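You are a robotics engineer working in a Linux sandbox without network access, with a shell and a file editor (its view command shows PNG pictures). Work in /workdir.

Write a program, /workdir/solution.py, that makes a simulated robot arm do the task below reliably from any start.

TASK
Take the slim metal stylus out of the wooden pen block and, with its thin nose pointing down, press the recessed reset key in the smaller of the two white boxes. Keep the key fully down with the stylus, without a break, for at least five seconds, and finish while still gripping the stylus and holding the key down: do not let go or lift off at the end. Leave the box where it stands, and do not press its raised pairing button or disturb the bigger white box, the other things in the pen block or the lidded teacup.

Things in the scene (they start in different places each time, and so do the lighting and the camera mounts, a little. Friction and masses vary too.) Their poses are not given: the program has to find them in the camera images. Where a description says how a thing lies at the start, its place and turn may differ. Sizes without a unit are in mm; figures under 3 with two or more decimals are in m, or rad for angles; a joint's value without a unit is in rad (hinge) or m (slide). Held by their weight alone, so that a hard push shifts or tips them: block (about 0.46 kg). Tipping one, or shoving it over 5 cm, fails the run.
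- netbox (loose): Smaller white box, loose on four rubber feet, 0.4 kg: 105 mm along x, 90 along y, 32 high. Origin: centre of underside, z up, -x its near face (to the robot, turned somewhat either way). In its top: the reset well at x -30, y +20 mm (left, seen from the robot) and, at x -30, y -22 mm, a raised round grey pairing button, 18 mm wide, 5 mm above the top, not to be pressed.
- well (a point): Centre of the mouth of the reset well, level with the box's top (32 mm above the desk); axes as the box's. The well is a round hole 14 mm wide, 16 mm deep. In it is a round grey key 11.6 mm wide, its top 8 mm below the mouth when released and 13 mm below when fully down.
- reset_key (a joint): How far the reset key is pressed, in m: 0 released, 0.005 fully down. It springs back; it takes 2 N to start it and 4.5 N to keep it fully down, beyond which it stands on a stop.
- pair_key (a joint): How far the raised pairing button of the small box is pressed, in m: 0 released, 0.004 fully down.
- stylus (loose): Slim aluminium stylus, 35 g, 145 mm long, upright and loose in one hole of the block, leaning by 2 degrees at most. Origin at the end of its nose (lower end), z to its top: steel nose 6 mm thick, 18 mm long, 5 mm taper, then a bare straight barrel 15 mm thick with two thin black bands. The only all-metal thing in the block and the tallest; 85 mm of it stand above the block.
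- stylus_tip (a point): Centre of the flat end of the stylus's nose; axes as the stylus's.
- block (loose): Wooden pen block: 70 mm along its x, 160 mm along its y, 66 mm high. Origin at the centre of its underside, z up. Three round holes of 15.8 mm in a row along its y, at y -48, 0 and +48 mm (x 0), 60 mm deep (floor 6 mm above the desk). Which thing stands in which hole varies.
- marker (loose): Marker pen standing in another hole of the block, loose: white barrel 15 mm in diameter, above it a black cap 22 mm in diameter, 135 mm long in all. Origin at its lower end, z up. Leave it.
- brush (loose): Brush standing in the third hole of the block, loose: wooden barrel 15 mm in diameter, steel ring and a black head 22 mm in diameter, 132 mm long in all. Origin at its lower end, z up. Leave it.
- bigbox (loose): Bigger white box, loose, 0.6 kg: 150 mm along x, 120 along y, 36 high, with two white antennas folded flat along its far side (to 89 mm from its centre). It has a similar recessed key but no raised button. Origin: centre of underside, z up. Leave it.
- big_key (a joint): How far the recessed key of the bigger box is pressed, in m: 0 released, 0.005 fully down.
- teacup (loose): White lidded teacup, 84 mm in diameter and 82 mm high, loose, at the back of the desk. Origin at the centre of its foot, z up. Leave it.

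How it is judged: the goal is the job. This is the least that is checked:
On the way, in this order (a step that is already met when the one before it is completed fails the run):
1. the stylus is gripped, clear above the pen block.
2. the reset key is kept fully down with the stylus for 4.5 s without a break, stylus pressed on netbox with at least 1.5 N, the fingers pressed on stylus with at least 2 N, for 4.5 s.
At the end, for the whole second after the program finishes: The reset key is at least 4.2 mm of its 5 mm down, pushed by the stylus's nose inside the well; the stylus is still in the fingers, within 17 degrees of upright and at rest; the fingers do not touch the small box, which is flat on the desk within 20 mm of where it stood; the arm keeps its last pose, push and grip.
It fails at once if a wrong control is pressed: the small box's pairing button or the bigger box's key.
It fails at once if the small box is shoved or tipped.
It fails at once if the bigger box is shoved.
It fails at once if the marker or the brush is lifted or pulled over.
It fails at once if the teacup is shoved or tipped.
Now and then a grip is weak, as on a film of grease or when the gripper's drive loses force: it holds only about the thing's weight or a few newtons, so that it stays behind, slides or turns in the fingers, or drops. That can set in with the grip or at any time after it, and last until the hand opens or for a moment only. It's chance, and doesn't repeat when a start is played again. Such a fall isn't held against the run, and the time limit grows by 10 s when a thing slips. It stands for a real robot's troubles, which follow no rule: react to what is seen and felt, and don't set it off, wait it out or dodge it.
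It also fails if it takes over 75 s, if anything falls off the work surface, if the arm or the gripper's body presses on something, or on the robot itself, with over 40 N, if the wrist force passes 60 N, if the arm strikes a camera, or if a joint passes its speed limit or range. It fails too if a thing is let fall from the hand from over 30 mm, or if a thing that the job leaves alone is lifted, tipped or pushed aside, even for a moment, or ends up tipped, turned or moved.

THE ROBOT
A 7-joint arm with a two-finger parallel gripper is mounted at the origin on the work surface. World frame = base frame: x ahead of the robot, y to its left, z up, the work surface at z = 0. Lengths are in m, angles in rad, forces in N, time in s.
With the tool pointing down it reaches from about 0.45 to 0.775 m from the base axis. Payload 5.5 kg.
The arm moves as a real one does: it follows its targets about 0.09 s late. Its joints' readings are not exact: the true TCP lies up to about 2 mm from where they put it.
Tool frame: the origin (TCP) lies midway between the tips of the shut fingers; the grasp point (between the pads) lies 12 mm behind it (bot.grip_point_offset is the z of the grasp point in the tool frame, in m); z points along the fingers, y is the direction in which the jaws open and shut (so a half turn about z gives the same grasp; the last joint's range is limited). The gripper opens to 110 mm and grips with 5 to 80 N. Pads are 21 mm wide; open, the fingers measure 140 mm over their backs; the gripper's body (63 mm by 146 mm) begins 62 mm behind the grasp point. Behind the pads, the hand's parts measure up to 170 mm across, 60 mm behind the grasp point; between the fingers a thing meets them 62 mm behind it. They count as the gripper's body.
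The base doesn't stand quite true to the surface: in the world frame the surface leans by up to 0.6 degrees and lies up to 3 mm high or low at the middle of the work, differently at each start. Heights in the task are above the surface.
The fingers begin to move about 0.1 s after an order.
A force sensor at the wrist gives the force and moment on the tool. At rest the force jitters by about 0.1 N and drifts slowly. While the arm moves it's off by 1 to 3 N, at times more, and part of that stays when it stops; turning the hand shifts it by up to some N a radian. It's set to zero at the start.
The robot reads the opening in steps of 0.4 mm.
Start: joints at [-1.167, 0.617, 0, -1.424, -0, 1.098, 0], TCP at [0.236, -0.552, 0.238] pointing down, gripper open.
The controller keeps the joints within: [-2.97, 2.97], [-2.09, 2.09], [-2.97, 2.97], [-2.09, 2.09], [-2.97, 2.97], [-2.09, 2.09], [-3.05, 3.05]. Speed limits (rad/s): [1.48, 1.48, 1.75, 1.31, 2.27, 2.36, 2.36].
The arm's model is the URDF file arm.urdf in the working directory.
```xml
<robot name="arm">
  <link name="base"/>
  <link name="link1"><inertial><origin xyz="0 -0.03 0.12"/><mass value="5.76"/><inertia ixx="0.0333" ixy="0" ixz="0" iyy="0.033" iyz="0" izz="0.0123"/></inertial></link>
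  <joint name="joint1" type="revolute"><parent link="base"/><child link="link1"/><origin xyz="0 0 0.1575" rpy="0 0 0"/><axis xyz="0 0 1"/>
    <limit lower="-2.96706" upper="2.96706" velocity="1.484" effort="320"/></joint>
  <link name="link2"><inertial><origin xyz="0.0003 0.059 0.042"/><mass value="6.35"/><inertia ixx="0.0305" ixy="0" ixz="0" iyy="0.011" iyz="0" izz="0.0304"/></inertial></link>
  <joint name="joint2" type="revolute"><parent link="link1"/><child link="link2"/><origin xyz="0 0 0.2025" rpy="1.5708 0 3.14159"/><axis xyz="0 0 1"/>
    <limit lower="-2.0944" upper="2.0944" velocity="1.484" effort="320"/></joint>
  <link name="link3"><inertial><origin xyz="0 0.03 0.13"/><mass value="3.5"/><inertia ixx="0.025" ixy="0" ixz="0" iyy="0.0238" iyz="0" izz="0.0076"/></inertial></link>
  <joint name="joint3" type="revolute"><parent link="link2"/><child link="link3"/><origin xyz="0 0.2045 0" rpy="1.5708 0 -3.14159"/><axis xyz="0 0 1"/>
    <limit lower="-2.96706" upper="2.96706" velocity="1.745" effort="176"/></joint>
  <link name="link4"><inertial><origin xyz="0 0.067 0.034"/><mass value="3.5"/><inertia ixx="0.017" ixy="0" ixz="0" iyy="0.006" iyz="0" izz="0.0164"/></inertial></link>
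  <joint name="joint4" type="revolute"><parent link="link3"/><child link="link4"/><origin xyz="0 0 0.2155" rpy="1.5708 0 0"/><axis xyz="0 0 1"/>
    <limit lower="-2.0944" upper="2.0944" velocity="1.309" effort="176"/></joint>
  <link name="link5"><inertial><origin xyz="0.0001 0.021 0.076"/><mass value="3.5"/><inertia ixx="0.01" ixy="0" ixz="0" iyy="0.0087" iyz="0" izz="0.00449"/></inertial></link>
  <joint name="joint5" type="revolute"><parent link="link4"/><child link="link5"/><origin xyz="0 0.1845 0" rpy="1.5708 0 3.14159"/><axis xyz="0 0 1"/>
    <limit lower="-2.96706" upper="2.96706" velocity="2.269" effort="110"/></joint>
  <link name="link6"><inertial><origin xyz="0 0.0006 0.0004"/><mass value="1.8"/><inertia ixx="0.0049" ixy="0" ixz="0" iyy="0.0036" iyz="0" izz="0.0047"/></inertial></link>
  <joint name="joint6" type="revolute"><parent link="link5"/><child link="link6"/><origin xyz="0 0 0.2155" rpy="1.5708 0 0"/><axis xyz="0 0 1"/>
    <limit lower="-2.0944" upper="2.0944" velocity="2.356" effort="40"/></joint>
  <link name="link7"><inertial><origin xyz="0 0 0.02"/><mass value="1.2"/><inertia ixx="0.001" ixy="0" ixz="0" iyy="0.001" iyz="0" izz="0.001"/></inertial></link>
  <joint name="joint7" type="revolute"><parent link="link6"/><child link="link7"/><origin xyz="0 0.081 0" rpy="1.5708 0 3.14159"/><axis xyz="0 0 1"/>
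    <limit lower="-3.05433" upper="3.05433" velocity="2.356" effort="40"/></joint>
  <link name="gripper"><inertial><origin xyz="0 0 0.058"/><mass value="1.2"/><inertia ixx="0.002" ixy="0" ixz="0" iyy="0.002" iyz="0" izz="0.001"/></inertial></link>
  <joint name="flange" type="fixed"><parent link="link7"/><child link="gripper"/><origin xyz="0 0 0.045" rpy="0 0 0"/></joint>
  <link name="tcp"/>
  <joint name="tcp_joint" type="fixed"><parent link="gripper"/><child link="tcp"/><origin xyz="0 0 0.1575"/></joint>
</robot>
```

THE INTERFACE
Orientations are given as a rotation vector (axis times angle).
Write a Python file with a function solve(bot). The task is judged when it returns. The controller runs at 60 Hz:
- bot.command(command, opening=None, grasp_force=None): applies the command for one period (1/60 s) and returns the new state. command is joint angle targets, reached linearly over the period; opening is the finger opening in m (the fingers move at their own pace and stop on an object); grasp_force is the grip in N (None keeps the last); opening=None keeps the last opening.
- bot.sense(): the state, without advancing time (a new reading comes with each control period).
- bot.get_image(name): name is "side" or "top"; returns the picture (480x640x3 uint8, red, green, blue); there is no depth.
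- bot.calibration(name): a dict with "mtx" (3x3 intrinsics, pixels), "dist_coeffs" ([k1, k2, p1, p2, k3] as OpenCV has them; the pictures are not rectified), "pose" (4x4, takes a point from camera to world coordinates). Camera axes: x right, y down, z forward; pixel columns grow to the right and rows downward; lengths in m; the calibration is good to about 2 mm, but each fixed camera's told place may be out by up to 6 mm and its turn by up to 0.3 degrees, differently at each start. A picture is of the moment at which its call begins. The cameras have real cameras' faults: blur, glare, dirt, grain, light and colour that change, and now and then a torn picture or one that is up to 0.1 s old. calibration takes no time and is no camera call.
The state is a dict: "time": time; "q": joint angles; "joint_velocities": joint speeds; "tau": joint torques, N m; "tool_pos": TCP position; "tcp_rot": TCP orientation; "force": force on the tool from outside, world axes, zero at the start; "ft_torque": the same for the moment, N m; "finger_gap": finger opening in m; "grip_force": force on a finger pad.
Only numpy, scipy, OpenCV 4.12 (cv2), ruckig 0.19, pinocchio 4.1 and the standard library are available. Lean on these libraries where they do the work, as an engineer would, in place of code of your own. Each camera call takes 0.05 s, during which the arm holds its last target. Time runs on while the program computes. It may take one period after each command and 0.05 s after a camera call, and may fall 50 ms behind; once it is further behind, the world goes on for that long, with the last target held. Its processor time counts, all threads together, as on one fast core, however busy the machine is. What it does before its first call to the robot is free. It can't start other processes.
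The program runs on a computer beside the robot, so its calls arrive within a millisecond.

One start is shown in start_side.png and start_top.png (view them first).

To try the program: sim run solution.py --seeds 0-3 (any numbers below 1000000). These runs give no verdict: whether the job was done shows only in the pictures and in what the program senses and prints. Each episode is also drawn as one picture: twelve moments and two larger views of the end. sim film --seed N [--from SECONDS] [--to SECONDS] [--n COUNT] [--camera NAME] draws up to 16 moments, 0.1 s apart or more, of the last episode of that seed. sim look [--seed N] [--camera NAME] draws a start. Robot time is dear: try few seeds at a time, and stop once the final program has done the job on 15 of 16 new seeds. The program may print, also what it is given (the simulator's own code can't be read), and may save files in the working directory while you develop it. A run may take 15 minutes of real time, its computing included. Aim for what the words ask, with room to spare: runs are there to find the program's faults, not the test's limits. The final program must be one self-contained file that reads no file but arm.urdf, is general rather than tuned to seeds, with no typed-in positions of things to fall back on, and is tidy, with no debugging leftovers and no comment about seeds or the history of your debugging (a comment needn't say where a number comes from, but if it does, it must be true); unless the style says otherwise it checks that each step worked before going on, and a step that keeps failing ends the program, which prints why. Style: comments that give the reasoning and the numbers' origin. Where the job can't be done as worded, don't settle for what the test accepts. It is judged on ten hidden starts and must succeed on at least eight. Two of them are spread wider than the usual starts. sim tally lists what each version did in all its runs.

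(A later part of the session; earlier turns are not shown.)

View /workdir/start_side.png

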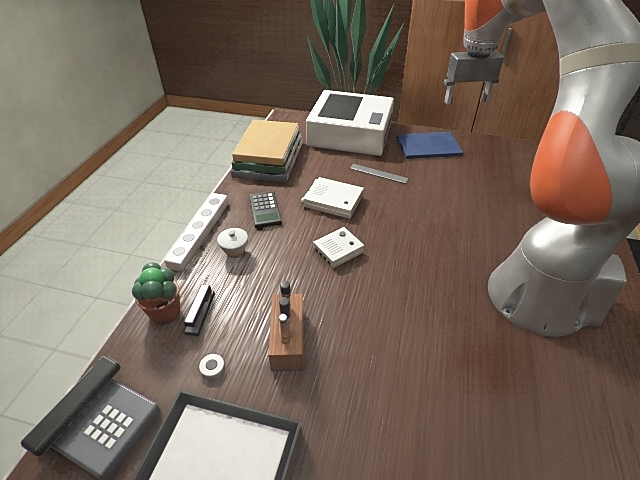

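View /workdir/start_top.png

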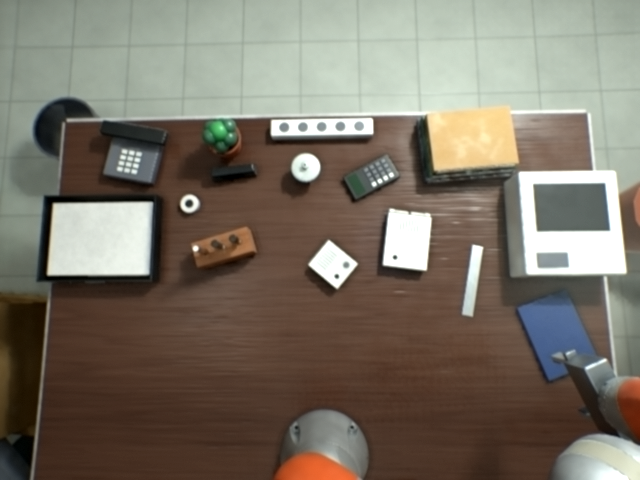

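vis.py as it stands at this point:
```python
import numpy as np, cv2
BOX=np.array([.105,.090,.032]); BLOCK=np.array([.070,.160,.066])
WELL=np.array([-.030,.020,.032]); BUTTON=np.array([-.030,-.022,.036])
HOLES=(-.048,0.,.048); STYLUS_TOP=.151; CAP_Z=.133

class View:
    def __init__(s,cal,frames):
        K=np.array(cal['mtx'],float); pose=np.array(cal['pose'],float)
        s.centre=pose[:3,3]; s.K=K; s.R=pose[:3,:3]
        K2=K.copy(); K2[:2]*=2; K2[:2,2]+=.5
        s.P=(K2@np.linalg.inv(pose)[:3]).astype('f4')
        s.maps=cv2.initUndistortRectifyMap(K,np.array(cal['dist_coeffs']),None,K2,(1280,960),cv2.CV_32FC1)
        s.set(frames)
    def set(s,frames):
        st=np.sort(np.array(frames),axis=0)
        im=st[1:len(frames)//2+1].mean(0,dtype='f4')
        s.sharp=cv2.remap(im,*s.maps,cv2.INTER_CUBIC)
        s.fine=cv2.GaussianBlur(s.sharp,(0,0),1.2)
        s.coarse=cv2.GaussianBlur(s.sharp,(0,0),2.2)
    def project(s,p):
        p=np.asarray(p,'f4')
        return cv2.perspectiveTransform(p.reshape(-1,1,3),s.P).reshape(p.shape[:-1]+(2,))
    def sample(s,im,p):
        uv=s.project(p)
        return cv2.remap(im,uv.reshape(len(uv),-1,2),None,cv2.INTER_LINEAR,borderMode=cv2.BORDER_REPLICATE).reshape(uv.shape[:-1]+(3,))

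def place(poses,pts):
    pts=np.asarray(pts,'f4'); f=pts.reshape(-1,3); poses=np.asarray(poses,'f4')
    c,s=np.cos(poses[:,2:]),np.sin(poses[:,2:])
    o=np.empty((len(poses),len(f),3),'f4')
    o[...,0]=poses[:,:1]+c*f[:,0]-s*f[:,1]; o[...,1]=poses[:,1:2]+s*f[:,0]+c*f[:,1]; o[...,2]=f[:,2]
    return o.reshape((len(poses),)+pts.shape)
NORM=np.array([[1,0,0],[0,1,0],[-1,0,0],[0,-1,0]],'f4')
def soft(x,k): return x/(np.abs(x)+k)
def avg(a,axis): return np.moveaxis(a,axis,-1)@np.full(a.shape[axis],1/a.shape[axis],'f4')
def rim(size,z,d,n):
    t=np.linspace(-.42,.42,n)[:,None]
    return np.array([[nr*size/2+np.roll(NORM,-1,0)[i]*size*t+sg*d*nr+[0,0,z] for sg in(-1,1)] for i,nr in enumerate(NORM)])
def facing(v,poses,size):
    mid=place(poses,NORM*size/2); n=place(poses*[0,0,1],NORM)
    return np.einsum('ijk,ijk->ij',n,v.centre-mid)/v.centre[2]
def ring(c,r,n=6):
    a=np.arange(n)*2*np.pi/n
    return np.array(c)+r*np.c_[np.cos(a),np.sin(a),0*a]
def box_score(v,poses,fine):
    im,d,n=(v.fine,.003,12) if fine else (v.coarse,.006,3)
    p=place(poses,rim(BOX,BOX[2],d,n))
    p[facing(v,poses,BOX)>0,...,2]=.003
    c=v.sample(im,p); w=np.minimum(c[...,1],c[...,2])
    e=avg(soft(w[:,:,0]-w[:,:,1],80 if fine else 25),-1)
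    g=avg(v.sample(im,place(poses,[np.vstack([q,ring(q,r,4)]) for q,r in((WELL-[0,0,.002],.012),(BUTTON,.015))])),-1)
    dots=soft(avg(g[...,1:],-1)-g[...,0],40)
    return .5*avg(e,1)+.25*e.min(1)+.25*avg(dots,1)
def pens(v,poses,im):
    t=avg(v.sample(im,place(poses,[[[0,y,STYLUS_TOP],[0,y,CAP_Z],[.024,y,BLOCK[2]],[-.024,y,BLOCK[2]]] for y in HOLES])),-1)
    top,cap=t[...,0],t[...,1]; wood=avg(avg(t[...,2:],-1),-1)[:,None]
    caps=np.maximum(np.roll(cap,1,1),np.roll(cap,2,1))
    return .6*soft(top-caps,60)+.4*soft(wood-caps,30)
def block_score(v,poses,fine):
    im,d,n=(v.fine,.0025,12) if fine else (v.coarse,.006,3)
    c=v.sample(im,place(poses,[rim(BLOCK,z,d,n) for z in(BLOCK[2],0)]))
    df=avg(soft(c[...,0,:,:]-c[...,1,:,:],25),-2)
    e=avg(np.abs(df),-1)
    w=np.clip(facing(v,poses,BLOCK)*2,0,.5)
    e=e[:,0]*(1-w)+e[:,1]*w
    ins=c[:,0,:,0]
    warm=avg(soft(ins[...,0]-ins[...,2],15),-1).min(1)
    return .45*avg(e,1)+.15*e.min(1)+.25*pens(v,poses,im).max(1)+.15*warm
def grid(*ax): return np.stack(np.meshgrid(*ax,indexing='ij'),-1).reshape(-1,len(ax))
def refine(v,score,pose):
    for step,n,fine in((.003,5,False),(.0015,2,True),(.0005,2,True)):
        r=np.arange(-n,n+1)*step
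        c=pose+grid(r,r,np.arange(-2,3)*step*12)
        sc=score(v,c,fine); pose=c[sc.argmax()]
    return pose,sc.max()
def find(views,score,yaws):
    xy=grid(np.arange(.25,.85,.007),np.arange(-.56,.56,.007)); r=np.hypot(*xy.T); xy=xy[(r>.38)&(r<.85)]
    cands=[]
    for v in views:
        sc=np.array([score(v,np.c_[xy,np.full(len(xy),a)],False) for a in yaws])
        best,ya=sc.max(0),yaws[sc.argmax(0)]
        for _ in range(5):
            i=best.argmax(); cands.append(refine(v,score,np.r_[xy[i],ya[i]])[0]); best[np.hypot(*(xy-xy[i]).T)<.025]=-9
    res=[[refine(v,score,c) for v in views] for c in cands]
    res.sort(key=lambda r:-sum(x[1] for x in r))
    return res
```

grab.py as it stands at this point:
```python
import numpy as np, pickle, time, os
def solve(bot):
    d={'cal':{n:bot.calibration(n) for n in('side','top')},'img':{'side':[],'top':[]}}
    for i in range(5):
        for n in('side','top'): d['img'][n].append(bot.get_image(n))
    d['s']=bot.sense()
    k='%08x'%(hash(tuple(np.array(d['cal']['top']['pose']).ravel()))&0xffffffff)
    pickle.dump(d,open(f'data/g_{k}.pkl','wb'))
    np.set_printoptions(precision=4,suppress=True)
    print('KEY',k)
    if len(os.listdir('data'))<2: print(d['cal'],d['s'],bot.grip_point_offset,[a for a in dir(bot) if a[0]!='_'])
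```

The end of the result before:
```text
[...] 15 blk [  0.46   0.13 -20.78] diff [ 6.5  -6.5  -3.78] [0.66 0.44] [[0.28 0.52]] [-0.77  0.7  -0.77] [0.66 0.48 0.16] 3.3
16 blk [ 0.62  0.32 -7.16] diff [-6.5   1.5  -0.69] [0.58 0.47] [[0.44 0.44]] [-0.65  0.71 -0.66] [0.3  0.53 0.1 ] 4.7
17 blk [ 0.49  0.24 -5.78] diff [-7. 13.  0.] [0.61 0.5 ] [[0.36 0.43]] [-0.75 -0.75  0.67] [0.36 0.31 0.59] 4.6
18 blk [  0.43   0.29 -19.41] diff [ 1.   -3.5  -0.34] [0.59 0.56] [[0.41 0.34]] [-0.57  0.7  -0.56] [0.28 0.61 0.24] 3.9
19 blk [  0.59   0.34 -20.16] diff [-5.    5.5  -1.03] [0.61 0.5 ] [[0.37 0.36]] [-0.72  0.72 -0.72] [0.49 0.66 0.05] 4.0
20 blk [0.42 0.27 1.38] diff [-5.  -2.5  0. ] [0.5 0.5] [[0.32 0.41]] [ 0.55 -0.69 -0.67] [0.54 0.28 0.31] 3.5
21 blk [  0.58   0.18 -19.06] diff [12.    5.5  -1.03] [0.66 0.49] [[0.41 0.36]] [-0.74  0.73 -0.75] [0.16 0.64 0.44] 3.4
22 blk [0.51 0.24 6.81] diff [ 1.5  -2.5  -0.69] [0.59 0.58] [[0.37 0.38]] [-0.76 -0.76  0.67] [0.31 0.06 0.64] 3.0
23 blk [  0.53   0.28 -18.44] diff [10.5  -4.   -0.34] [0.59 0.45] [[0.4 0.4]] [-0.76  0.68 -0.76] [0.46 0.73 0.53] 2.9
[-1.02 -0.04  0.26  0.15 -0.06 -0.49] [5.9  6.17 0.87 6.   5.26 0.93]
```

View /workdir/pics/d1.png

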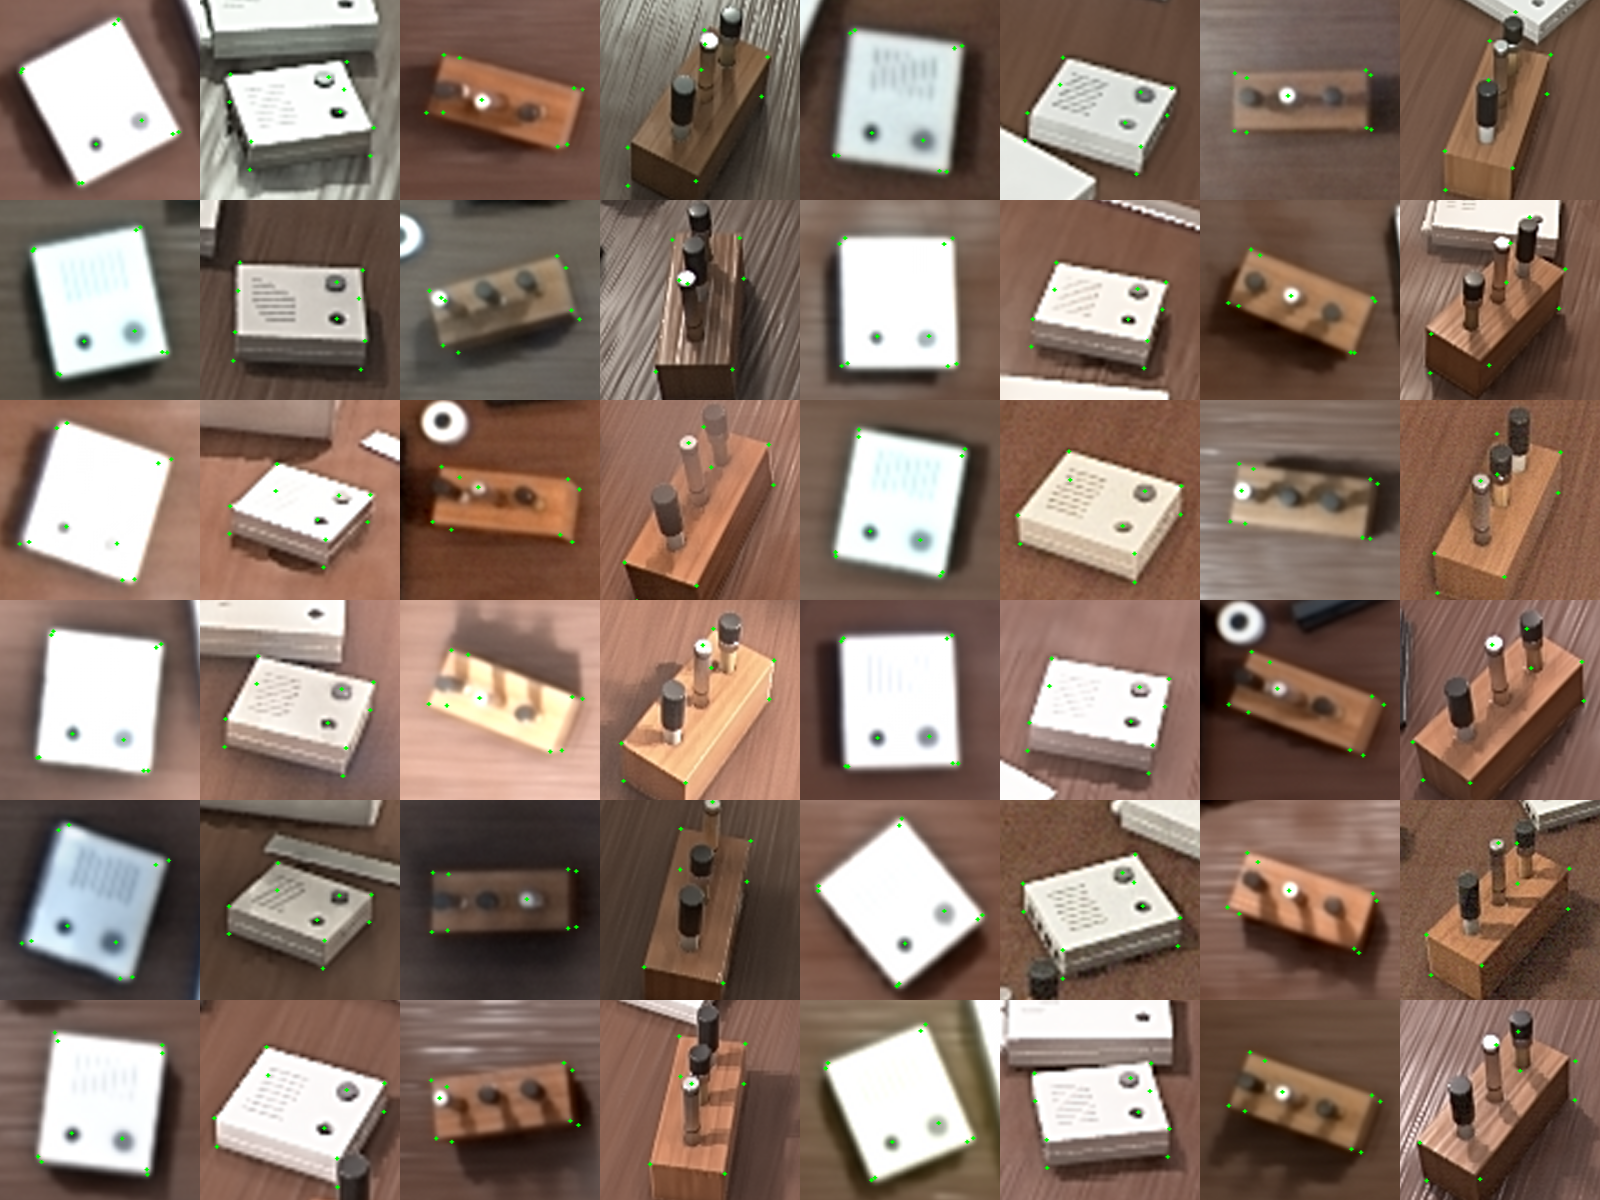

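```bash
cd /workdir; cat > solution.py <<'E'
"""Take the stylus from the pen block and hold the small box's reset key down with it.

The cameras may be out by 10 mm or more, while the nose has 4 mm of play in the well.
So sight gives the rough places and touch gives the last millimetres:
  1. Fit models of the block and the small box to the pictures of both cameras.
  2. Centre the hand on the stylus by touch, in two directions, and grip it.
  3. Carry it by the seen offset from hole to well, in which most camera error cancels.
  4. Probe until something springy is felt, press it to its stop and hold it there.
The grip is watched throughout, and is renewed if it goes weak or the stylus slides.
Lengths are in m, angles in rad, forces in N, times in s.
"""
from collections import namedtuple

import cv2
import numpy as np
import pinocchio as pin
from ruckig import InputParameter, Ruckig, Trajectory
from scipy.special import expit

# Sizes from the task description.
BOX = np.array([0.105, 0.090, 0.032])
WELL = np.array([-0.030, 0.020, 0.032])
BUTTON = np.array([-0.030, -0.022, 0.037])
KEY_DEPTH = 0.008                   # top of the released key below the well's mouth
KEY_TRAVEL = 0.005
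NOSE_PLAY = 0.004                   # (14 mm well - 6 mm nose) / 2
BLOCK = np.array([0.070, 0.160, 0.066])
HOLES = (-0.048, 0.0, 0.048)
HOLE_FLOOR = 0.006
STYLUS_LENGTH = 0.145
STYLUS_TOP = HOLE_FLOOR + STYLUS_LENGTH
BARREL = 0.015
CAP_HEIGHT = 0.133                  # just under the tops of marker (141 mm) and brush (138 mm)
PALM = 0.074                        # behind the TCP: 12 mm to the grasp point, then 62 mm
DT = 1 / 60

# The pads hold the stylus near its middle, where its weight can't turn it and the nose
# has a short lever. 8 mm are left under the palm for the error in the desk's height.
GRIP_HEIGHT = STYLUS_TOP - PALM + 0.008
NOSE_REACH = GRIP_HEIGHT - HOLE_FLOOR       # nose below the TCP, unless the stylus slides
GRIP_FORCE = 50.0
HOLD_FORCE = 8.0                    # the key needs 4.5 N; the rest is margin for sensor drift
HOLD_TIME = 6.0                     # five seconds are asked for
TOUCH_FORCE = 1.2                   # above the noise when creeping (0.2 N), below the key's 2 N
CREEP = 0.005                       # m/s; a hard contact then overshoots by 4 to 6 N (measured)
UP = np.array([0.0, 0.0, 1.0])


class Failure(Exception):
    """The job can't go on; the message says why."""


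class StylusLost(Exception):
    """The stylus is not in the fingers."""


# ---------------------------------------------------------------------------- seeing

class View:
    """One camera's picture of the still scene, cleaned up and free of lens distortion."""

    def __init__(self, calibration, frames):
        intrinsics = np.array(calibration["mtx"], float)
        pose = np.array(calibration["pose"], float)
        self.centre = pose[:3, 3]
        # Work at twice the size, since the well is only about 5 pixels wide.
        enlarged = np.array([[2, 0, 0.5], [0, 2, 0.5], [0, 0, 1]]) @ intrinsics
        self.projection = enlarged @ np.linalg.inv(pose)[:3]
        height, width = frames[0].shape[:2]
        maps = cv2.initUndistortRectifyMap(
            intrinsics, np.array(calibration["dist_coeffs"], float), None, enlarged,
            (2 * width, 2 * height), cv2.CV_32FC1)
        # Glare comes and goes and only adds light, so average each pixel's darker
        # readings. The very darkest is left out, as it may come from a torn picture.
        picture = np.sort(frames, axis=0)[1:4].mean(axis=0, dtype=np.float32)
        # The veil that remains shows as the darkest level nearby; stretch it away.
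        veil = 0.9 * cv2.blur(cv2.erode(mean(picture), np.ones((45, 45))), (45, 45))[..., None]
        picture = cv2.remap((picture - veil) * (255 / (255 - veil)), *maps, cv2.INTER_CUBIC)
        self.fine = cv2.GaussianBlur(picture, (0, 0), 1.2)
        self.coarse = cv2.GaussianBlur(picture, (0, 0), 2.2)

    def colours(self, points, fine):
        """The colours seen at world points, given as an array (poses, ..., 3)."""
        pixels = cv2.perspectiveTransform(points.reshape(len(points), -1, 3), self.projection)
        seen = cv2.remap(self.fine if fine else self.coarse, pixels, None, cv2.INTER_LINEAR,
                         borderMode=cv2.BORDER_REPLICATE)
        return seen.reshape(points.shape)

    def facing(self, poses, size):
        """How squarely each side of a cuboid faces the camera; negative if it's hidden."""
        middles, normals = place(poses, SIDES * size / 2), place(poses * [0, 0, 1], SIDES)
        return np.einsum("ijk,ijk->ij", normals, self.centre - middles) / self.centre[2]


SIDES = np.array([[1.0, 0, 0], [0, 1, 0], [-1, 0, 0], [0, -1, 0]])


def mean(values, axis=-1):
    """Mean over a short axis; much faster there than numpy's own."""
    return sum(np.moveaxis(values, axis, 0)) / values.shape[axis]


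def grid(*axes):
    """All combinations of the given values, one to a row."""
    return np.stack(np.meshgrid(*axes, indexing="ij"), -1).reshape(-1, len(axes))


def squash(contrast, knee):
    """Grey levels to -1..1 (0.5 at the knee), so that no single strong edge wins a fit."""
    return contrast / (np.abs(contrast) + knee)


def place(poses, points):
    """A thing's own points in the world, for each pose (x, y, yaw) on the desk."""
    poses, points = np.asarray(poses, np.float32), np.asarray(points, np.float32)
    x, y, z = points.reshape(-1, 3).T
    cos, sin = np.cos(poses[:, 2:]), np.sin(poses[:, 2:])
    world = np.broadcast_arrays(poses[:, :1] + cos * x - sin * y,
                                poses[:, 1:2] + sin * x + cos * y, z)
    return np.stack(world, -1).reshape(len(poses), *points.shape)


def outline(size, height, fine):
    """Points 1 or 2 pixels to each side of a rectangle's edges: (side, in/out, along, 3)."""
    offset, count = (0.003, 12) if fine else (0.006, 3)
    along = np.linspace(-0.42, 0.42, count)[:, None]
    return np.array([[normal * (size / 2 + out) + tangent * size * along + height * UP
                      for out in (-offset, offset)]
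                     for normal, tangent in zip(SIDES, np.roll(SIDES, 1, axis=0))])


def spot(centre, radius):
    """A point, followed by four points around it."""
    return np.vstack([centre, centre + radius * SIDES])


def box_score(view, poses, fine):
    """Likeness to the small box: a white outline of its size with two dark dots in it."""
    edges = place(poses, outline(BOX, BOX[2], fine))
    edges[view.facing(poses, BOX) > 0, ..., 2] = 0.003      # a visible side ends at the feet
    white = view.colours(edges, fine)[..., 2]               # blue parts white from wood best
    sides = mean(squash(white[:, :, 0] - white[:, :, 1], 80 if fine else 25))
    dots = [spot(WELL - 0.002 * UP, 0.012), spot(BUTTON - 0.001 * UP, 0.015)]
    grey = mean(view.colours(place(poses, dots), fine))
    darkness = squash(mean(grey[..., 1:]) - grey[..., 0], 40)
    return 0.5 * mean(sides) + 0.25 * sides.min(axis=1) + 0.25 * mean(darkness)


def stylus_score(view, poses, fine):
    """For each hole: is there a small bright top over it, and black caps over the others?"""
    points = [[[0, y, CAP_HEIGHT], [0.024, y, BLOCK[2]], [-0.024, y, BLOCK[2]],
               *spot([0, y, STYLUS_TOP], 0.014)] for y in HOLES]
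    cap, wood_far, wood_near, top, *around = np.moveaxis(
        mean(view.colours(place(poses, points), fine)), -1, 0)
    wood = mean(wood_far + wood_near)[:, None] / 2
    other_caps = np.maximum(np.roll(cap, 1, axis=1), np.roll(cap, 2, axis=1))
    return (0.35 * squash(top - other_caps, 60) + 0.25 * squash(wood - other_caps, 30)
            + 0.4 * squash(top - np.max(around, axis=0), 60).clip(0))


def block_score(view, poses, fine):
    """Likeness to the pen block: its edges, its warm colour and the three things in it."""
    colours = view.colours(place(poses, [outline(BLOCK, z, fine) for z in (BLOCK[2], 0)]), fine)
    inside, outside = colours[:, :, :, 0], colours[:, :, :, 1]
    # Wood on wood may be lighter or darker, but should be the same way all along an edge.
    edges = mean(np.abs(mean(squash(inside - outside, 25), axis=-2)))
    foot_share = np.clip(2 * view.facing(poses, BLOCK), 0, 0.4)
    sides = edges[:, 0] * (1 - foot_share) + edges[:, 1] * foot_share
    warmth = mean(squash(inside[:, 0, ..., 0] - inside[:, 0, ..., 2], 15)).min(axis=1)
    return (0.4 * mean(sides) + 0.1 * sides.min(axis=1) + 0.1 * warmth
            + 0.4 * stylus_score(view, poses, fine).max(axis=1))


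def refine(view, score, pose):
    """The best pose within 18 mm (the cameras may disagree by that much), and its score."""
    for step, reach, fine in ((0.003, 6, False), (0.0015, 2, True), (0.0005, 2, True)):
        shifts = np.arange(-reach, reach + 1) * step
        turns = np.arange(-2, 3) * step / 0.08              # one step at the block's ends
        poses = pose + grid(shifts, shifts, turns)
        scores = score(view, poses, fine)
        pose = poses[scores.argmax()]
    return np.append(pose, scores.max())


def find(views, score, yaws):
    """Search the arm's reach and 70 mm more for a thing; each view's pose and score of it."""
    places = grid(np.arange(0.2, 0.85, 0.007), np.arange(-0.6, 0.6, 0.007))
    radius = np.hypot(*places.T)
    places = places[(radius > 0.38) & (radius < 0.845)]
    fits = []
    for view in views:                                      # either one may be blinded
        scores = np.array([score(view, np.insert(places, 2, yaw, axis=1), False) for yaw in yaws])
        best, best_yaw = scores.max(axis=0), yaws[scores.argmax(axis=0)]
        for _ in range(5):
            i = best.argmax()
            best[np.hypot(*(places - places[i]).T) < 0.025] = -np.inf
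            pose = refine(view, score, np.append(places[i], best_yaw[i]))[:3]
            fits.append(np.array([refine(each, score, pose) for each in views]))
    # Squares let one clear sighting beat two doubtful ones.
    fit = max(fits, key=lambda each: np.sum(each[:, 3].clip(0) ** 2))
    return fit[:, :3], fit[:, 3]


Scene = namedtuple("Scene", "hole block_yaw hole_to_well well_to_button")


def trust(scores):
    """Weights of the (top, side) fits. The side view is oblique, so counts for less."""
    return np.clip((scores - 0.3) / 0.2, 0.01, 1) * [0.6, 0.4]


def read_scene(views):
    """The Scene in the (top, side) views, or None if they don't show it clearly."""
    # The box's near face is towards the robot; the block repeats after a half turn.
    boxes, box_fit = find(views, box_score, np.radians(np.arange(-80, 81, 10)))
    blocks, block_fit = find(views, block_score, np.radians(np.arange(-90, 90, 7.5)))
    box_weight, block_weight = trust(box_fit), trust(block_fit)
    votes = np.average([stylus_score(view, pose[None], True)[0]
                        for view, pose in zip(views, blocks)], 0, block_weight)
    runner_up, winner = np.sort(votes)[1:]
    if min(box_fit.max(), block_fit.max()) < 0.4 or winner < 0.3 or winner - runner_up < 0.15:
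        return None
    holes = place(blocks, [0, HOLES[votes.argmax()], 0])[:, :2]
    wells, buttons = place(boxes, WELL)[:, :2], place(boxes, BUTTON)[:, :2]
    return Scene(np.average(holes, 0, block_weight), np.average(blocks[:, 2], 0, block_weight),
                 np.average(wells - holes, 0, box_weight * block_weight),
                 np.average(buttons - wells, 0, box_weight))


def survey(bot):
    """Find the stylus and the well, taking more pictures while in doubt."""
    frames = {"top": [], "side": []}
    for _ in range(3):
        for _ in range(7):
            for name, pictures in frames.items():
                pictures.append(bot.get_image(name))
        scene = read_scene([View(bot.calibration(name), frames[name]) for name in frames])
        if scene is not None:
            return scene
    raise Failure("can't see the small box and the stylus standing in its block")


# ---------------------------------------------------------------------------- moving

class Arm:
    """Moves the TCP with the fingers pointing down; yaw is the bearing of the jaws' axis."""

    JOINTS = [0, 1, 3, 4, 5, 6]     # joint 3 stays put: the elbow stays up, the IK is unique

    def __init__(self, bot):
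        self.model = pin.buildModelFromUrdf("arm.urdf")
        self.data = self.model.createData()
        self.frame = self.model.getFrameId("tcp")
        self.bot = bot
        self.state = bot.sense()
        self.q = np.array(self.state["q"], float)
        self.target = np.array(self.state["tool_pos"], float)
        jaws = pin.exp3(np.array(self.state["tcp_rot"], float))[:, 1]
        self.yaw = np.arctan2(jaws[1], jaws[0])
        self.force_zero = np.zeros(3)
        self.grip_faltered = False  # has the grip been weak since the fingers last shut?

    @property
    def force(self):
        return self.state["force"] - self.force_zero

    @property
    def grip_weak(self):
        """A sound grip reads within 1 N of the order (measured)."""
        return self.state["grip_force"] < 0.85 * GRIP_FORCE

    def step(self, velocity=0.0, **fingers):
        """One control period, with the target moving at the given velocity."""
        self.target = self.target + velocity * DT
        cos, sin = np.cos(self.yaw), np.sin(self.yaw)
        rotation = np.array([[-sin, cos, 0], [cos, sin, 0], [0, 0, -1]])
        for _ in range(2):          # Newton steps; the last solution is only one period away
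            jacobian = pin.computeFrameJacobian(self.model, self.data, self.q, self.frame,
                                                pin.LOCAL_WORLD_ALIGNED)
            tcp = pin.updateFramePlacement(self.model, self.data, self.frame)
            error = np.r_[self.target - tcp.translation, pin.log3(rotation @ tcp.rotation.T)]
            self.q[self.JOINTS] += np.linalg.solve(jacobian[:, self.JOINTS], error)
        if np.any(np.abs(self.q) > self.model.upperPositionLimit - 0.01):
            raise Failure("the target is out of the arm's reach")
        self.state = self.bot.command(self.q.copy(), **fingers)
        self.grip_faltered |= self.grip_weak

    def wait(self, seconds, **fingers):
        """Stand still; returns the mean force of the last 0.1 s."""
        forces = []
        for _ in range(round(seconds / DT)):
            self.step(**fingers)
            forces.append(self.force)
        return np.mean(forces[-6:], axis=0)

    def tare(self):
        """Settle and zero the force, which every larger move shifts. Touch nothing."""
        self.force_zero = self.force_zero + self.wait(0.35)

    def move(self, xy=None, z=None, yaw=None, speed=0.3):
        """Straight, jerk-limited move. 0.3 m/s and 1.2 rad/s keep the joints in their limits."""
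        start = np.append(self.target, self.yaw)
        way = np.r_[start[:2] if xy is None else xy, start[2] if z is None else z,
                    start[3] if yaw is None else yaw] - start
        extent = np.maximum([np.linalg.norm(way[:3]), abs(way[3])], 1e-4)
        limits, path = InputParameter(1), Trajectory(1)
        limits.current_position, limits.target_position = [0.0], [1.0]
        limits.max_velocity = [min([speed, 1.2] / extent)]
        limits.max_acceleration = [min([0.8, 5.0] / extent)]
        limits.max_jerk = [min([5.0, 40.0] / extent)]
        Ruckig(1).calculate(limits, path)
        for time in np.linspace(0, path.duration, int(path.duration / DT) + 2)[1:]:
            pose = start + way * path.at_time(time)[0][0]
            self.target, self.yaw = pose[:3], pose[3]
            self.step()

    def rise(self, height):
        self.move(z=self.target[2] + height)

    def lower(self, floor, limit, speed=CREEP):
        """Go down until the push passes the limit (True) or the floor is reached (False)."""
        while self.force[2] < limit:
            if self.target[2] <= floor:
                return False
            self.step(-speed * UP)
        # The arm is 0.09 s behind its target; take most of that lead back.
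        self.target = self.target + 0.05 * speed * UP
        return True

    def shut(self):
        """Grip with full force and check that the stylus is between the fingers."""
        self.wait(0.35, opening=0.0, grasp_force=GRIP_FORCE)
        self.grip_faltered = self.grip_weak
        self.check_stylus()

    def check_stylus(self):
        if abs(self.state["finger_gap"] - BARREL) > 0.003:
            raise StylusLost


# ---------------------------------------------------------------------------- the job

def centre_jaws(arm):
    """Shut the fingers slowly, giving way to the one that touches the stylus first.

    Under 2 N sideways at this height would tip the block, so the hand has to go to the
    stylus rather than drag it.
    """
    axis = np.array([np.cos(arm.yaw), np.sin(arm.yaw), 0.0])
    arm.tare()
    opening = arm.state["finger_gap"]
    for _ in range(round(6.0 / DT)):
        push = arm.force @ axis
        excess = push - np.clip(push, -0.3, 0.3)            # three times the sensor's jitter
        if excess == 0:
            opening -= 0.014 * DT
        arm.step(axis * np.clip(0.01 * excess, -0.01, 0.01), opening=opening, grasp_force=8.0)
        if opening < BARREL - 0.003:
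            break
    arm.check_stylus()


def take_stylus(arm, scene):
    """Grip the stylus and draw it out of the block; returns where the hand found it."""
    # Come down with the jaws across the row of holes, where there is most room. Of the
    # two equal grasps take the one with joint 7 nearer to zero.
    neutral = np.arctan2(scene.hole[1], scene.hole[0]) + np.pi / 2
    across = scene.block_yaw + np.pi * np.round((neutral - scene.block_yaw) / np.pi)
    arm.step(opening=0.048, grasp_force=8.0)
    arm.move(scene.hole, STYLUS_TOP + 0.05, across, speed=0.35)
    arm.move(z=GRIP_HEIGHT + 0.006, speed=0.15)
    arm.tare()
    if arm.lower(GRIP_HEIGHT, 2.0, speed=0.012):            # the palm has met the stylus
        arm.rise(0.004)
    height = arm.target[2]
    # Jaws centre only along their axis, so shut them at two slants. At 40 degrees a
    # finger clears the next cap by 48 cos 40 - 11 - 10.5 = 15 mm.
    slant = np.copysign(np.radians(40), neutral - across)
    for yaw, opening in ((across - slant, 0.040), (across + slant, 0.036)):
        arm.wait(0.2, opening=opening)
        arm.move(yaw=yaw)
        centre_jaws(arm)
    # Try the grip with a short lift, while the hole can still catch the stylus.
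    for _ in range(4):
        arm.shut()
        if not arm.grip_faltered:
            arm.rise(0.02)
            if not arm.grip_faltered:
                break
            arm.tare()
            arm.lower(height, 3.0, speed=0.012)
        print("weak grip in the block: gripping again")
        arm.wait(0.4, opening=0.026)
        arm.move(z=height)
        centre_jaws(arm)
    else:
        raise Failure("the grip on the stylus stays weak")
    arm.move(z=CAP_HEIGHT + 0.04 + NOSE_REACH)
    arm.check_stylus()
    return arm.target[:2]


def regrip(arm):
    """Renew the grip while the nose stands on the box or the key.

    Pushing first slides a loose stylus up to the palm, which steadies it for the moment
    that the fingers are open.
    """
    print("the grip is weak or the stylus slid: gripping again")
    if not arm.lower(lowest_tcp(), HOLD_FORCE - 1.5):
        arm.check_stylus()
        raise Failure("nothing under the nose to stand the stylus on")
    arm.wait(0.3, opening=0.026)
    arm.shut()


def lowest_tcp():
    """Key at its stop and stylus slid up to the palm, less 10 mm for errors in height."""
    return BOX[2] - KEY_DEPTH - KEY_TRAVEL + STYLUS_LENGTH - PALM - 0.010


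def probe(arm):
    """Touch what is under the nose; True if it is the key.

    The key gives way and then follows the nose back up. The box's top doesn't give way,
    and a stylus that slides in the fingers doesn't spring back.
    """
    for _ in range(4):
        touched = arm.lower(lowest_tcp(), TOUCH_FORCE)
        arm.check_stylus()
        if not touched:
            raise Failure("the nose found no box where the cameras showed it")
        # Half the key's travel takes 3.25 N, so 5 N before that means something hard.
        gave_way = not arm.lower(arm.target[2] - KEY_TRAVEL / 2, 5.0, speed=0.004)
        if not arm.grip_weak:
            if not gave_way:
                return False
            arm.rise(KEY_TRAVEL / 4)
            if arm.wait(0.3)[2] > TOUCH_FORCE:
                return True
        regrip(arm)
        arm.rise(KEY_TRAVEL + 0.003)
        arm.tare()
    raise Failure("the stylus keeps sliding in the fingers")


def next_offset(misses, scene, jaw_yaw, may_have_turned):
    """The offset from the first aim that most likely hits the well, given those that missed."""
    offsets = grid(*[np.arange(-0.021, 0.0211, 0.0015)] * 2)
    offsets = offsets[np.hypot(*(offsets - scene.well_to_button).T) > 0.027]  # 15 mm to spare
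    along_jaws = offsets @ [np.cos(jaw_yaw), np.sin(jaw_yaw)]
    along_pads = offsets @ [-np.sin(jaw_yaw), np.cos(jaw_yaw)]
    # A long-tailed error of a few mm, wider the way that a loosely held stylus can swing.
    spread = 0.007 if may_have_turned else 0.004
    belief = (1 + (along_jaws / 0.004) ** 2 + (along_pads / spread) ** 2) ** -2.0

    def hit_chance(tries):
        distance = np.linalg.norm(np.array(tries)[:, None] - offsets, axis=-1)
        return expit((NOSE_PLAY - distance) / 0.0002)

    belief *= np.prod(1 - hit_chance(misses), axis=0)
    return offsets[np.argmax(hit_chance(offsets) @ belief)]


def find_key(arm, scene, aim):
    """Carry the stylus to the box and end with its nose on the key."""
    # The hand keeps its yaw, so that any offset of the stylus in it stays as it was.
    arm.move(aim)
    # Down to here the nose clears the box however far the stylus has slid out.
    arm.move(z=BOX[2] + STYLUS_LENGTH + 0.005)
    arm.check_stylus()
    hover = BOX[2] + NOSE_REACH + 0.007                     # the desk leans by 5 mm in 0.5 m
    arm.tare()
    if arm.lower(hover, 3.0, speed=0.015 if arm.grip_faltered else 0.03):
        arm.rise(KEY_TRAVEL + 0.003)
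    arm.tare()
    may_have_turned = arm.grip_faltered
    tried = [np.zeros(2)]
    top = -np.inf
    while not probe(arm):
        if len(tried) == 24:
            raise Failure("probing did not find the well")
        # Rise from the highest recent contact, so as never to move sideways in the well.
        top = max(arm.target[2], top - 0.002)
        arm.move(z=top + 0.0025)
        may_have_turned |= arm.grip_faltered
        tried.append(next_offset(tried, scene, arm.yaw, may_have_turned))
        arm.move(aim + tried[-1])
    print(f"key found at touch {len(tried)}")


def hold_key(arm):
    """Keep the key on its stop for HOLD_TIME without a break; after a slip, start again."""
    for _ in range(4):
        if not arm.lower(lowest_tcp(), HOLD_FORCE - 2.0, speed=0.003):
            arm.check_stylus()
            raise Failure("the key did not reach its stop")
        arm.wait(0.2)
        since, stop = arm.state["time"], arm.target[2]
        # On its stop the key gives no more, so if the hand sinks the stylus is sliding.
        while not arm.grip_weak and arm.target[2] > stop - 0.001:
            push = arm.force[2]
            if push < 5.5:                                  # the key's 4.5 N and 1 N of doubt
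                since = arm.state["time"]
            elif arm.state["time"] - since >= HOLD_TIME:
                print(f"key held on its stop for {HOLD_TIME:.0f} s; still pushing {push:.1f} N")
                return
            # The contact is about 25 N/mm stiff (measured), so this settles in about 0.3 s.
            arm.step(0.00015 * (push - HOLD_FORCE) * UP)
        regrip(arm)
        # The stylus has been loose, so make sure that it is still on the key.
        arm.rise(KEY_TRAVEL / 3)
        if arm.wait(0.3)[2] < TOUCH_FORCE:
            raise Failure("the nose came off the key")
    raise Failure("the grip keeps failing while the key is held")


def solve(bot):
    arm = Arm(bot)
    home, home_yaw = arm.target, arm.yaw                    # here the arm hides nothing
    try:
        for _ in range(3):
            scene = survey(bot)
            try:
                found_at = take_stylus(arm, scene)
                find_key(arm, scene, found_at + scene.hole_to_well)
                hold_key(arm)
                return
            except StylusLost:
                print("the stylus is not in the fingers: looking for it again")
                arm.wait(0.4, opening=0.040)
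                arm.move(z=home[2])
                arm.move(home[:2], yaw=home_yaw, speed=0.35)
        raise Failure("the stylus was lost three times")
    except Failure as reason:
        print(f"Stopped: {reason}")
E
cat > dbg_tail.py <<'E'

_solve=solve
def solve(bot):
    import pickle,sys
    L=[];G=globals();np.set_printoptions(precision=1,suppress=True);D={'img':{'top':[],'side':[]},'cal':{n:bot.calibration(n) for n in('top','side')}}
    class B:
        def __getattr__(s,k): return getattr(bot,k)
        def get_image(s,n):
            i=bot.get_image(n);D['img'][n].append(i);return i
    st=Arm.step
    def step(s,*a,**k):
        st(s,*a,**k);t=s.state
        if 'opening' in k: s.op=k['opening']
        L.append(np.r_[t['time'],getattr(s,'op',.1),s.target,t['tool_pos'],s.force,t['ft_torque'],t['finger_gap'],t['grip_force']])
    Arm.step=step
    old={}
    def wrap(n):
        f=old[n]=G[n]
        def w(*a):
            r=f(*a)
            if n=='take_stylus': print(' t%.1f'%bot.sense()['time'],'hole',a[1].hole*1e3,'shift',(r-a[1].hole)*1e3,'well',(a[1].hole+a[1].hole_to_well)*1e3)
            elif n=='probe': print(' t%.1f'%bot.sense()['time'],r,a[0].target*1e3)
            return r
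        G[n]=w
    for n in('take_stylus','probe'):wrap(n)
    try:_solve(B())
    finally:
        Arm.step=st;G.update(old)
        D['log']=L=np.array(L);k='%08x'%(hash(tuple(np.array(D['cal']['top']['pose']).ravel()))&0xffffffff)
        if len(L):
            on=np.convolve(L[:,1]==0,np.ones(18))[:len(L)]==18;w=on&(L[:,15]<.85*GRIP_FORCE)
            e=np.flatnonzero(np.diff(np.r_[0,w,0])).reshape(-1,2)
            for a,b in e:print(' WEAK %.2f-%.2f (grip at %.1f) F %.1f z %.0f'%(L[a,0],L[b-1,0],L[on][0,0]-.3,np.median(L[a:b,15]),L[a,4]*1e3))
            print(' end z %.1f F'%(L[-1,4]*1e3),L[-1,8:11],'KEY',k)
        else: print('KEY',k)
        pickle.dump(D,open(f'data/g_{k}.pkl','wb'))
E
cat > go.sh <<'E'
cat solution.py dbg_tail.py $2 > dbg.py; sim run dbg.py --seeds $1 > run.log; cat run.log >> all.log
sed -e 's/peaks (.*limit)://' run.log | grep -v 'printed:'
python3 - <<'P'
import re,os
for s,k in re.findall(r'seed (\d+):.*?KEY (\w+)',open('run.log').read(),re.S): os.rename(f'data/g_{k}.pkl',f'data/r{s}.pkl')
P
E
cat > tv2.py <<'E'
import solution as S,pickle,time,sys,numpy as np,cv2
cv2.setNumThreads(1);np.set_printoptions(precision=2,suppress=True,linewidth=200)
f=S.find;R=[]
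def find(*a): R.append(f(*a));return R[-1]
S.find=find
for n in sys.argv[1:]:
    d=pickle.load(open(n,'rb'));t=time.process_time()
    V=[S.View(d['cal'][c],d['img'][c][:7]) for c in('top','side')];sc=S.read_scene(V);(bx,fx),(bl,fl)=R[-2:]
    v=[S.stylus_score(a,p[None],True)[0] for a,p in zip(V,bl)]
    print(n,sc is not None,fx,fl,*v,(bx[0]-bx[1])*[1e3,1e3,57],(bl[0]-bl[1])*[1e3,1e3,57],round(time.process_time()-t,1))
E
ls data/s*.pkl | OPENBLAS_NUM_THREADS=1 xargs -P4 -n6 python3 tv2.py | sort -V
```

```text
data/s0.pkl True [0.64 0.66] [0.65 0.59] [-0.45  0.69 -0.47] [ 0.16  0.67 -0.01] [ 8.   -1.5   0.36] [8.   5.   0.36] 3.8
data/s1.pkl True [0.67 0.54] [0.71 0.53] [-0.45 -0.45  0.68] [0.43 0.46 0.58] [-2.    8.    0.36] [-4.5   6.5   0.36] 3.9
data/s2.pkl True [0.69 0.66] [0.59 0.55] [-0.47 -0.45  0.65] [0.13 0.2  0.64] [ 0.   -6.    1.42] [-1.   -2.5   2.49] 3.0
data/s3.pkl True [0.68 0.55] [0.68 0.54] [ 0.7  -0.47 -0.46] [0.35 0.45 0.53] [ 1.   -3.5  -0.36] [-0.5  -2.    1.07] 3.8
data/s4.pkl True [0.7  0.51] [0.67 0.57] [-0.46  0.72 -0.46] [0.   0.62 0.13] [-7.   -2.   -1.07] [-1.5   0.    0.36] 3.2
data/s5.pkl True [0.64 0.63] [0.57 0.69] [ 0.5  -0.39 -0.38] [0.72 0.44 0.13] [-1.5  -2.5   0.71] [-0.5   3.   -2.49] 2.9
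data/s6.pkl True [0.69 0.53] [0.67 0.52] [ 0.66 -0.46 -0.46] [0.58 0.16 0.07] [-2.    1.5   0.71] [-7.    1.    1.43] 3.8
data/s7.pkl True [0.68 0.58] [0.69 0.62] [-0.47  0.7  -0.48] [0.22 0.62 0.13] [-3.  -0.5  0. ] [-3.5  -2.    0.36] 2.8
data/s8.pkl True [0.64 0.54] [0.59 0.6 ] [-0.46  0.66 -0.46] [0.18 0.67 0.15] [6.   6.   1.43] [5.5  5.5  1.42] 3.7
data/s9.pkl True [0.47 0.6 ] [0.64 0.68] [ 0.52 -0.34 -0.32] [0.71 0.11 0.17] [  3.   -16.    -1.43] [ 8.   -8.5   1.07] 3.6
data/s10.pkl True [0.67 0.61] [0.73 0.6 ] [-0.45 -0.45  0.66] [0.09 0.31 0.67] [ 2.   -8.5  -0.71] [ 1.   -3.5  -0.36] 3.0
data/s11.pkl True [0.64 0.56] [0.35 0.59] [-0.33 -0.26  0.3 ] [0.05 0.2  0.67] [-13.5   0.    0. ] [-11.   -0.5   0. ] 3.8
data/s12.pkl True [0.66 0.35] [0.63 0.44] [-0.48  0.7  -0.48] [0.32 0.64 0.34] [-1.5   5.5   1.78] [-2.5  -3.5  -2.49] 3.3
data/s13.pkl True [0.66 0.58] [0.62 0.59] [-0.48  0.68 -0.47] [0.38 0.64 0.27] [ 3.5   3.5  -2.14] [6.5  6.5  0.36] 2.9
data/s14.pkl True [0.67 0.52] [0.59 0.48] [-0.4  -0.39  0.66] [0.36 0.21 0.63] [-5.5   5.5   2.49] [-1.5  -2.   -1.07] 3.2
data/s15.pkl True [0.67 0.54] [0.69 0.49] [-0.47  0.7  -0.47] [0.35 0.68 0.29] [ 5.   -8.   -0.36] [ 6.   -8.5  -2.49] 3.1
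data/s16.pkl True [0.62 0.47] [0.6  0.53] [-0.4   0.65 -0.39] [0.04 0.59 0.25] [-13.5    8.     0.36] [-7.  1. -0.] 2.8
data/s17.pkl True [0.69 0.63] [0.65 0.55] [-0.46 -0.46  0.67] [0.23 0.29 0.63] [-8.  12.5  0. ] [-6.5  14.   -0.71] 2.8
data/s18.pkl True [0.68 0.56] [0.6 0.6] [-0.39  0.56 -0.38] [0.19 0.61 0.17] [ 0.   -6.    0.36] [ 0.   -3.5  -0.71] 3.0
data/s19.pkl True [0.7  0.55] [0.64 0.56] [-0.43  0.69 -0.43] [0.3  0.7  0.05] [-3.5   5.5   0.71] [-5.5   5.   -1.07] 3.3
data/s20.pkl True [0.65 0.49] [0.57 0.55] [ 0.62 -0.43 -0.43] [0.57 0.14 0.2 ] [-7.  0.  0.] [-5.   -2.5  -0.36] 3.6
data/s21.pkl True [0.67 0.5 ] [0.68 0.54] [-0.45  0.69 -0.46] [0.1  0.63 0.25] [11.5   2.   -0.36] [12.    4.5  -1.42] 3.6
data/s22.pkl True [0.68 0.55] [0.64 0.61] [-0.46 -0.47  0.67] [0.18 0.04 0.64] [ 2.   -3.    0.71] [ 2.   -2.5  -1.07] 3.0
data/s23.pkl True [0.67 0.55] [0.64 0.51] [-0.47  0.69 -0.46] [0.23 0.67 0.22] [ 2.   -1.    0.36] [ 8.   -1.5  -2.14] 3.1
```

```bash
cd /workdir; ls; bash go.sh 1-4
```

```text
arm.urdf
arm0.py
data
dbg_tail.py
exp.py
g.log
go.sh
grab.py
pics
plot.py
solution.py
start_side.png
start_top.png
tv.py
tv2.py
vis.py
seed 1: ran (37.52 s, 2.43 s of it while the program computed)
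   {'wrist_N': 7.64, 'joint_speed': 0.52}
     t18.8 hole [487.  192.5] shift [ 2.9 -2.9] well [ 556.  -209.6]
     t28.6 True [ 558.9 -212.5  101.1]
    key found at touch 1
    key held on its stop for 6 s; still pushing 8.0 N
     end z 97.1 F [-1.1  0.5  8. ] KEY c969aceb
seed 2: ran (42.14 s, 2.61 s of it while the program computed)
   {'wrist_N': 8.45, 'joint_speed': 0.62}
    weak grip in the block: gripping again
     t23.3 hole [539.6 343.3] shift [-5.6 -2. ] well [588.4  12.6]
     t33.3 True [582.8  10.5  99.3]
    key found at touch 1
    key held on its stop for 6 s; still pushing 8.0 N
     WEAK 17.49-17.66 (grip at 16.9) F 2.9 z 97
     end z 95.2 F [-0.7  0.3  8. ] KEY ec4d9b08
seed 3: ran (37.67 s, 3.82 s of it while the program computed)
   {'wrist_N': 7.5, 'joint_speed': 0.5}
     t19.1 hole [534.3  85.9] shift [0.3 1.8] well [ 512.1 -237.7]
     t28.8 True [ 512.4 -235.9  100.4]
    key found at touch 1
    key held on its stop for 6 s; still pushing 8.0 N
     end z 96.4 F [-0.7  0.4  8. ] KEY 0a5d908b
seed 4: ran (6.26 s, 2.76 s of it while the program computed)
   {'wrist_N': 6.94, 'joint_speed': 0.59}
    Stopped: the target is out of the arm's reach
     end z 219.9 F [ 0.9 -0.8 -0.2] KEY f98b1054
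seed 1 drawn, picture: /workdir/pics/film_30_1.png
seed 2 drawn, picture: /workdir/pics/film_30_2.png
seed 3 drawn, picture: /workdir/pics/film_30_3.png
seed 4 drawn, picture: /workdir/pics/film_30_4.png
4 run
```

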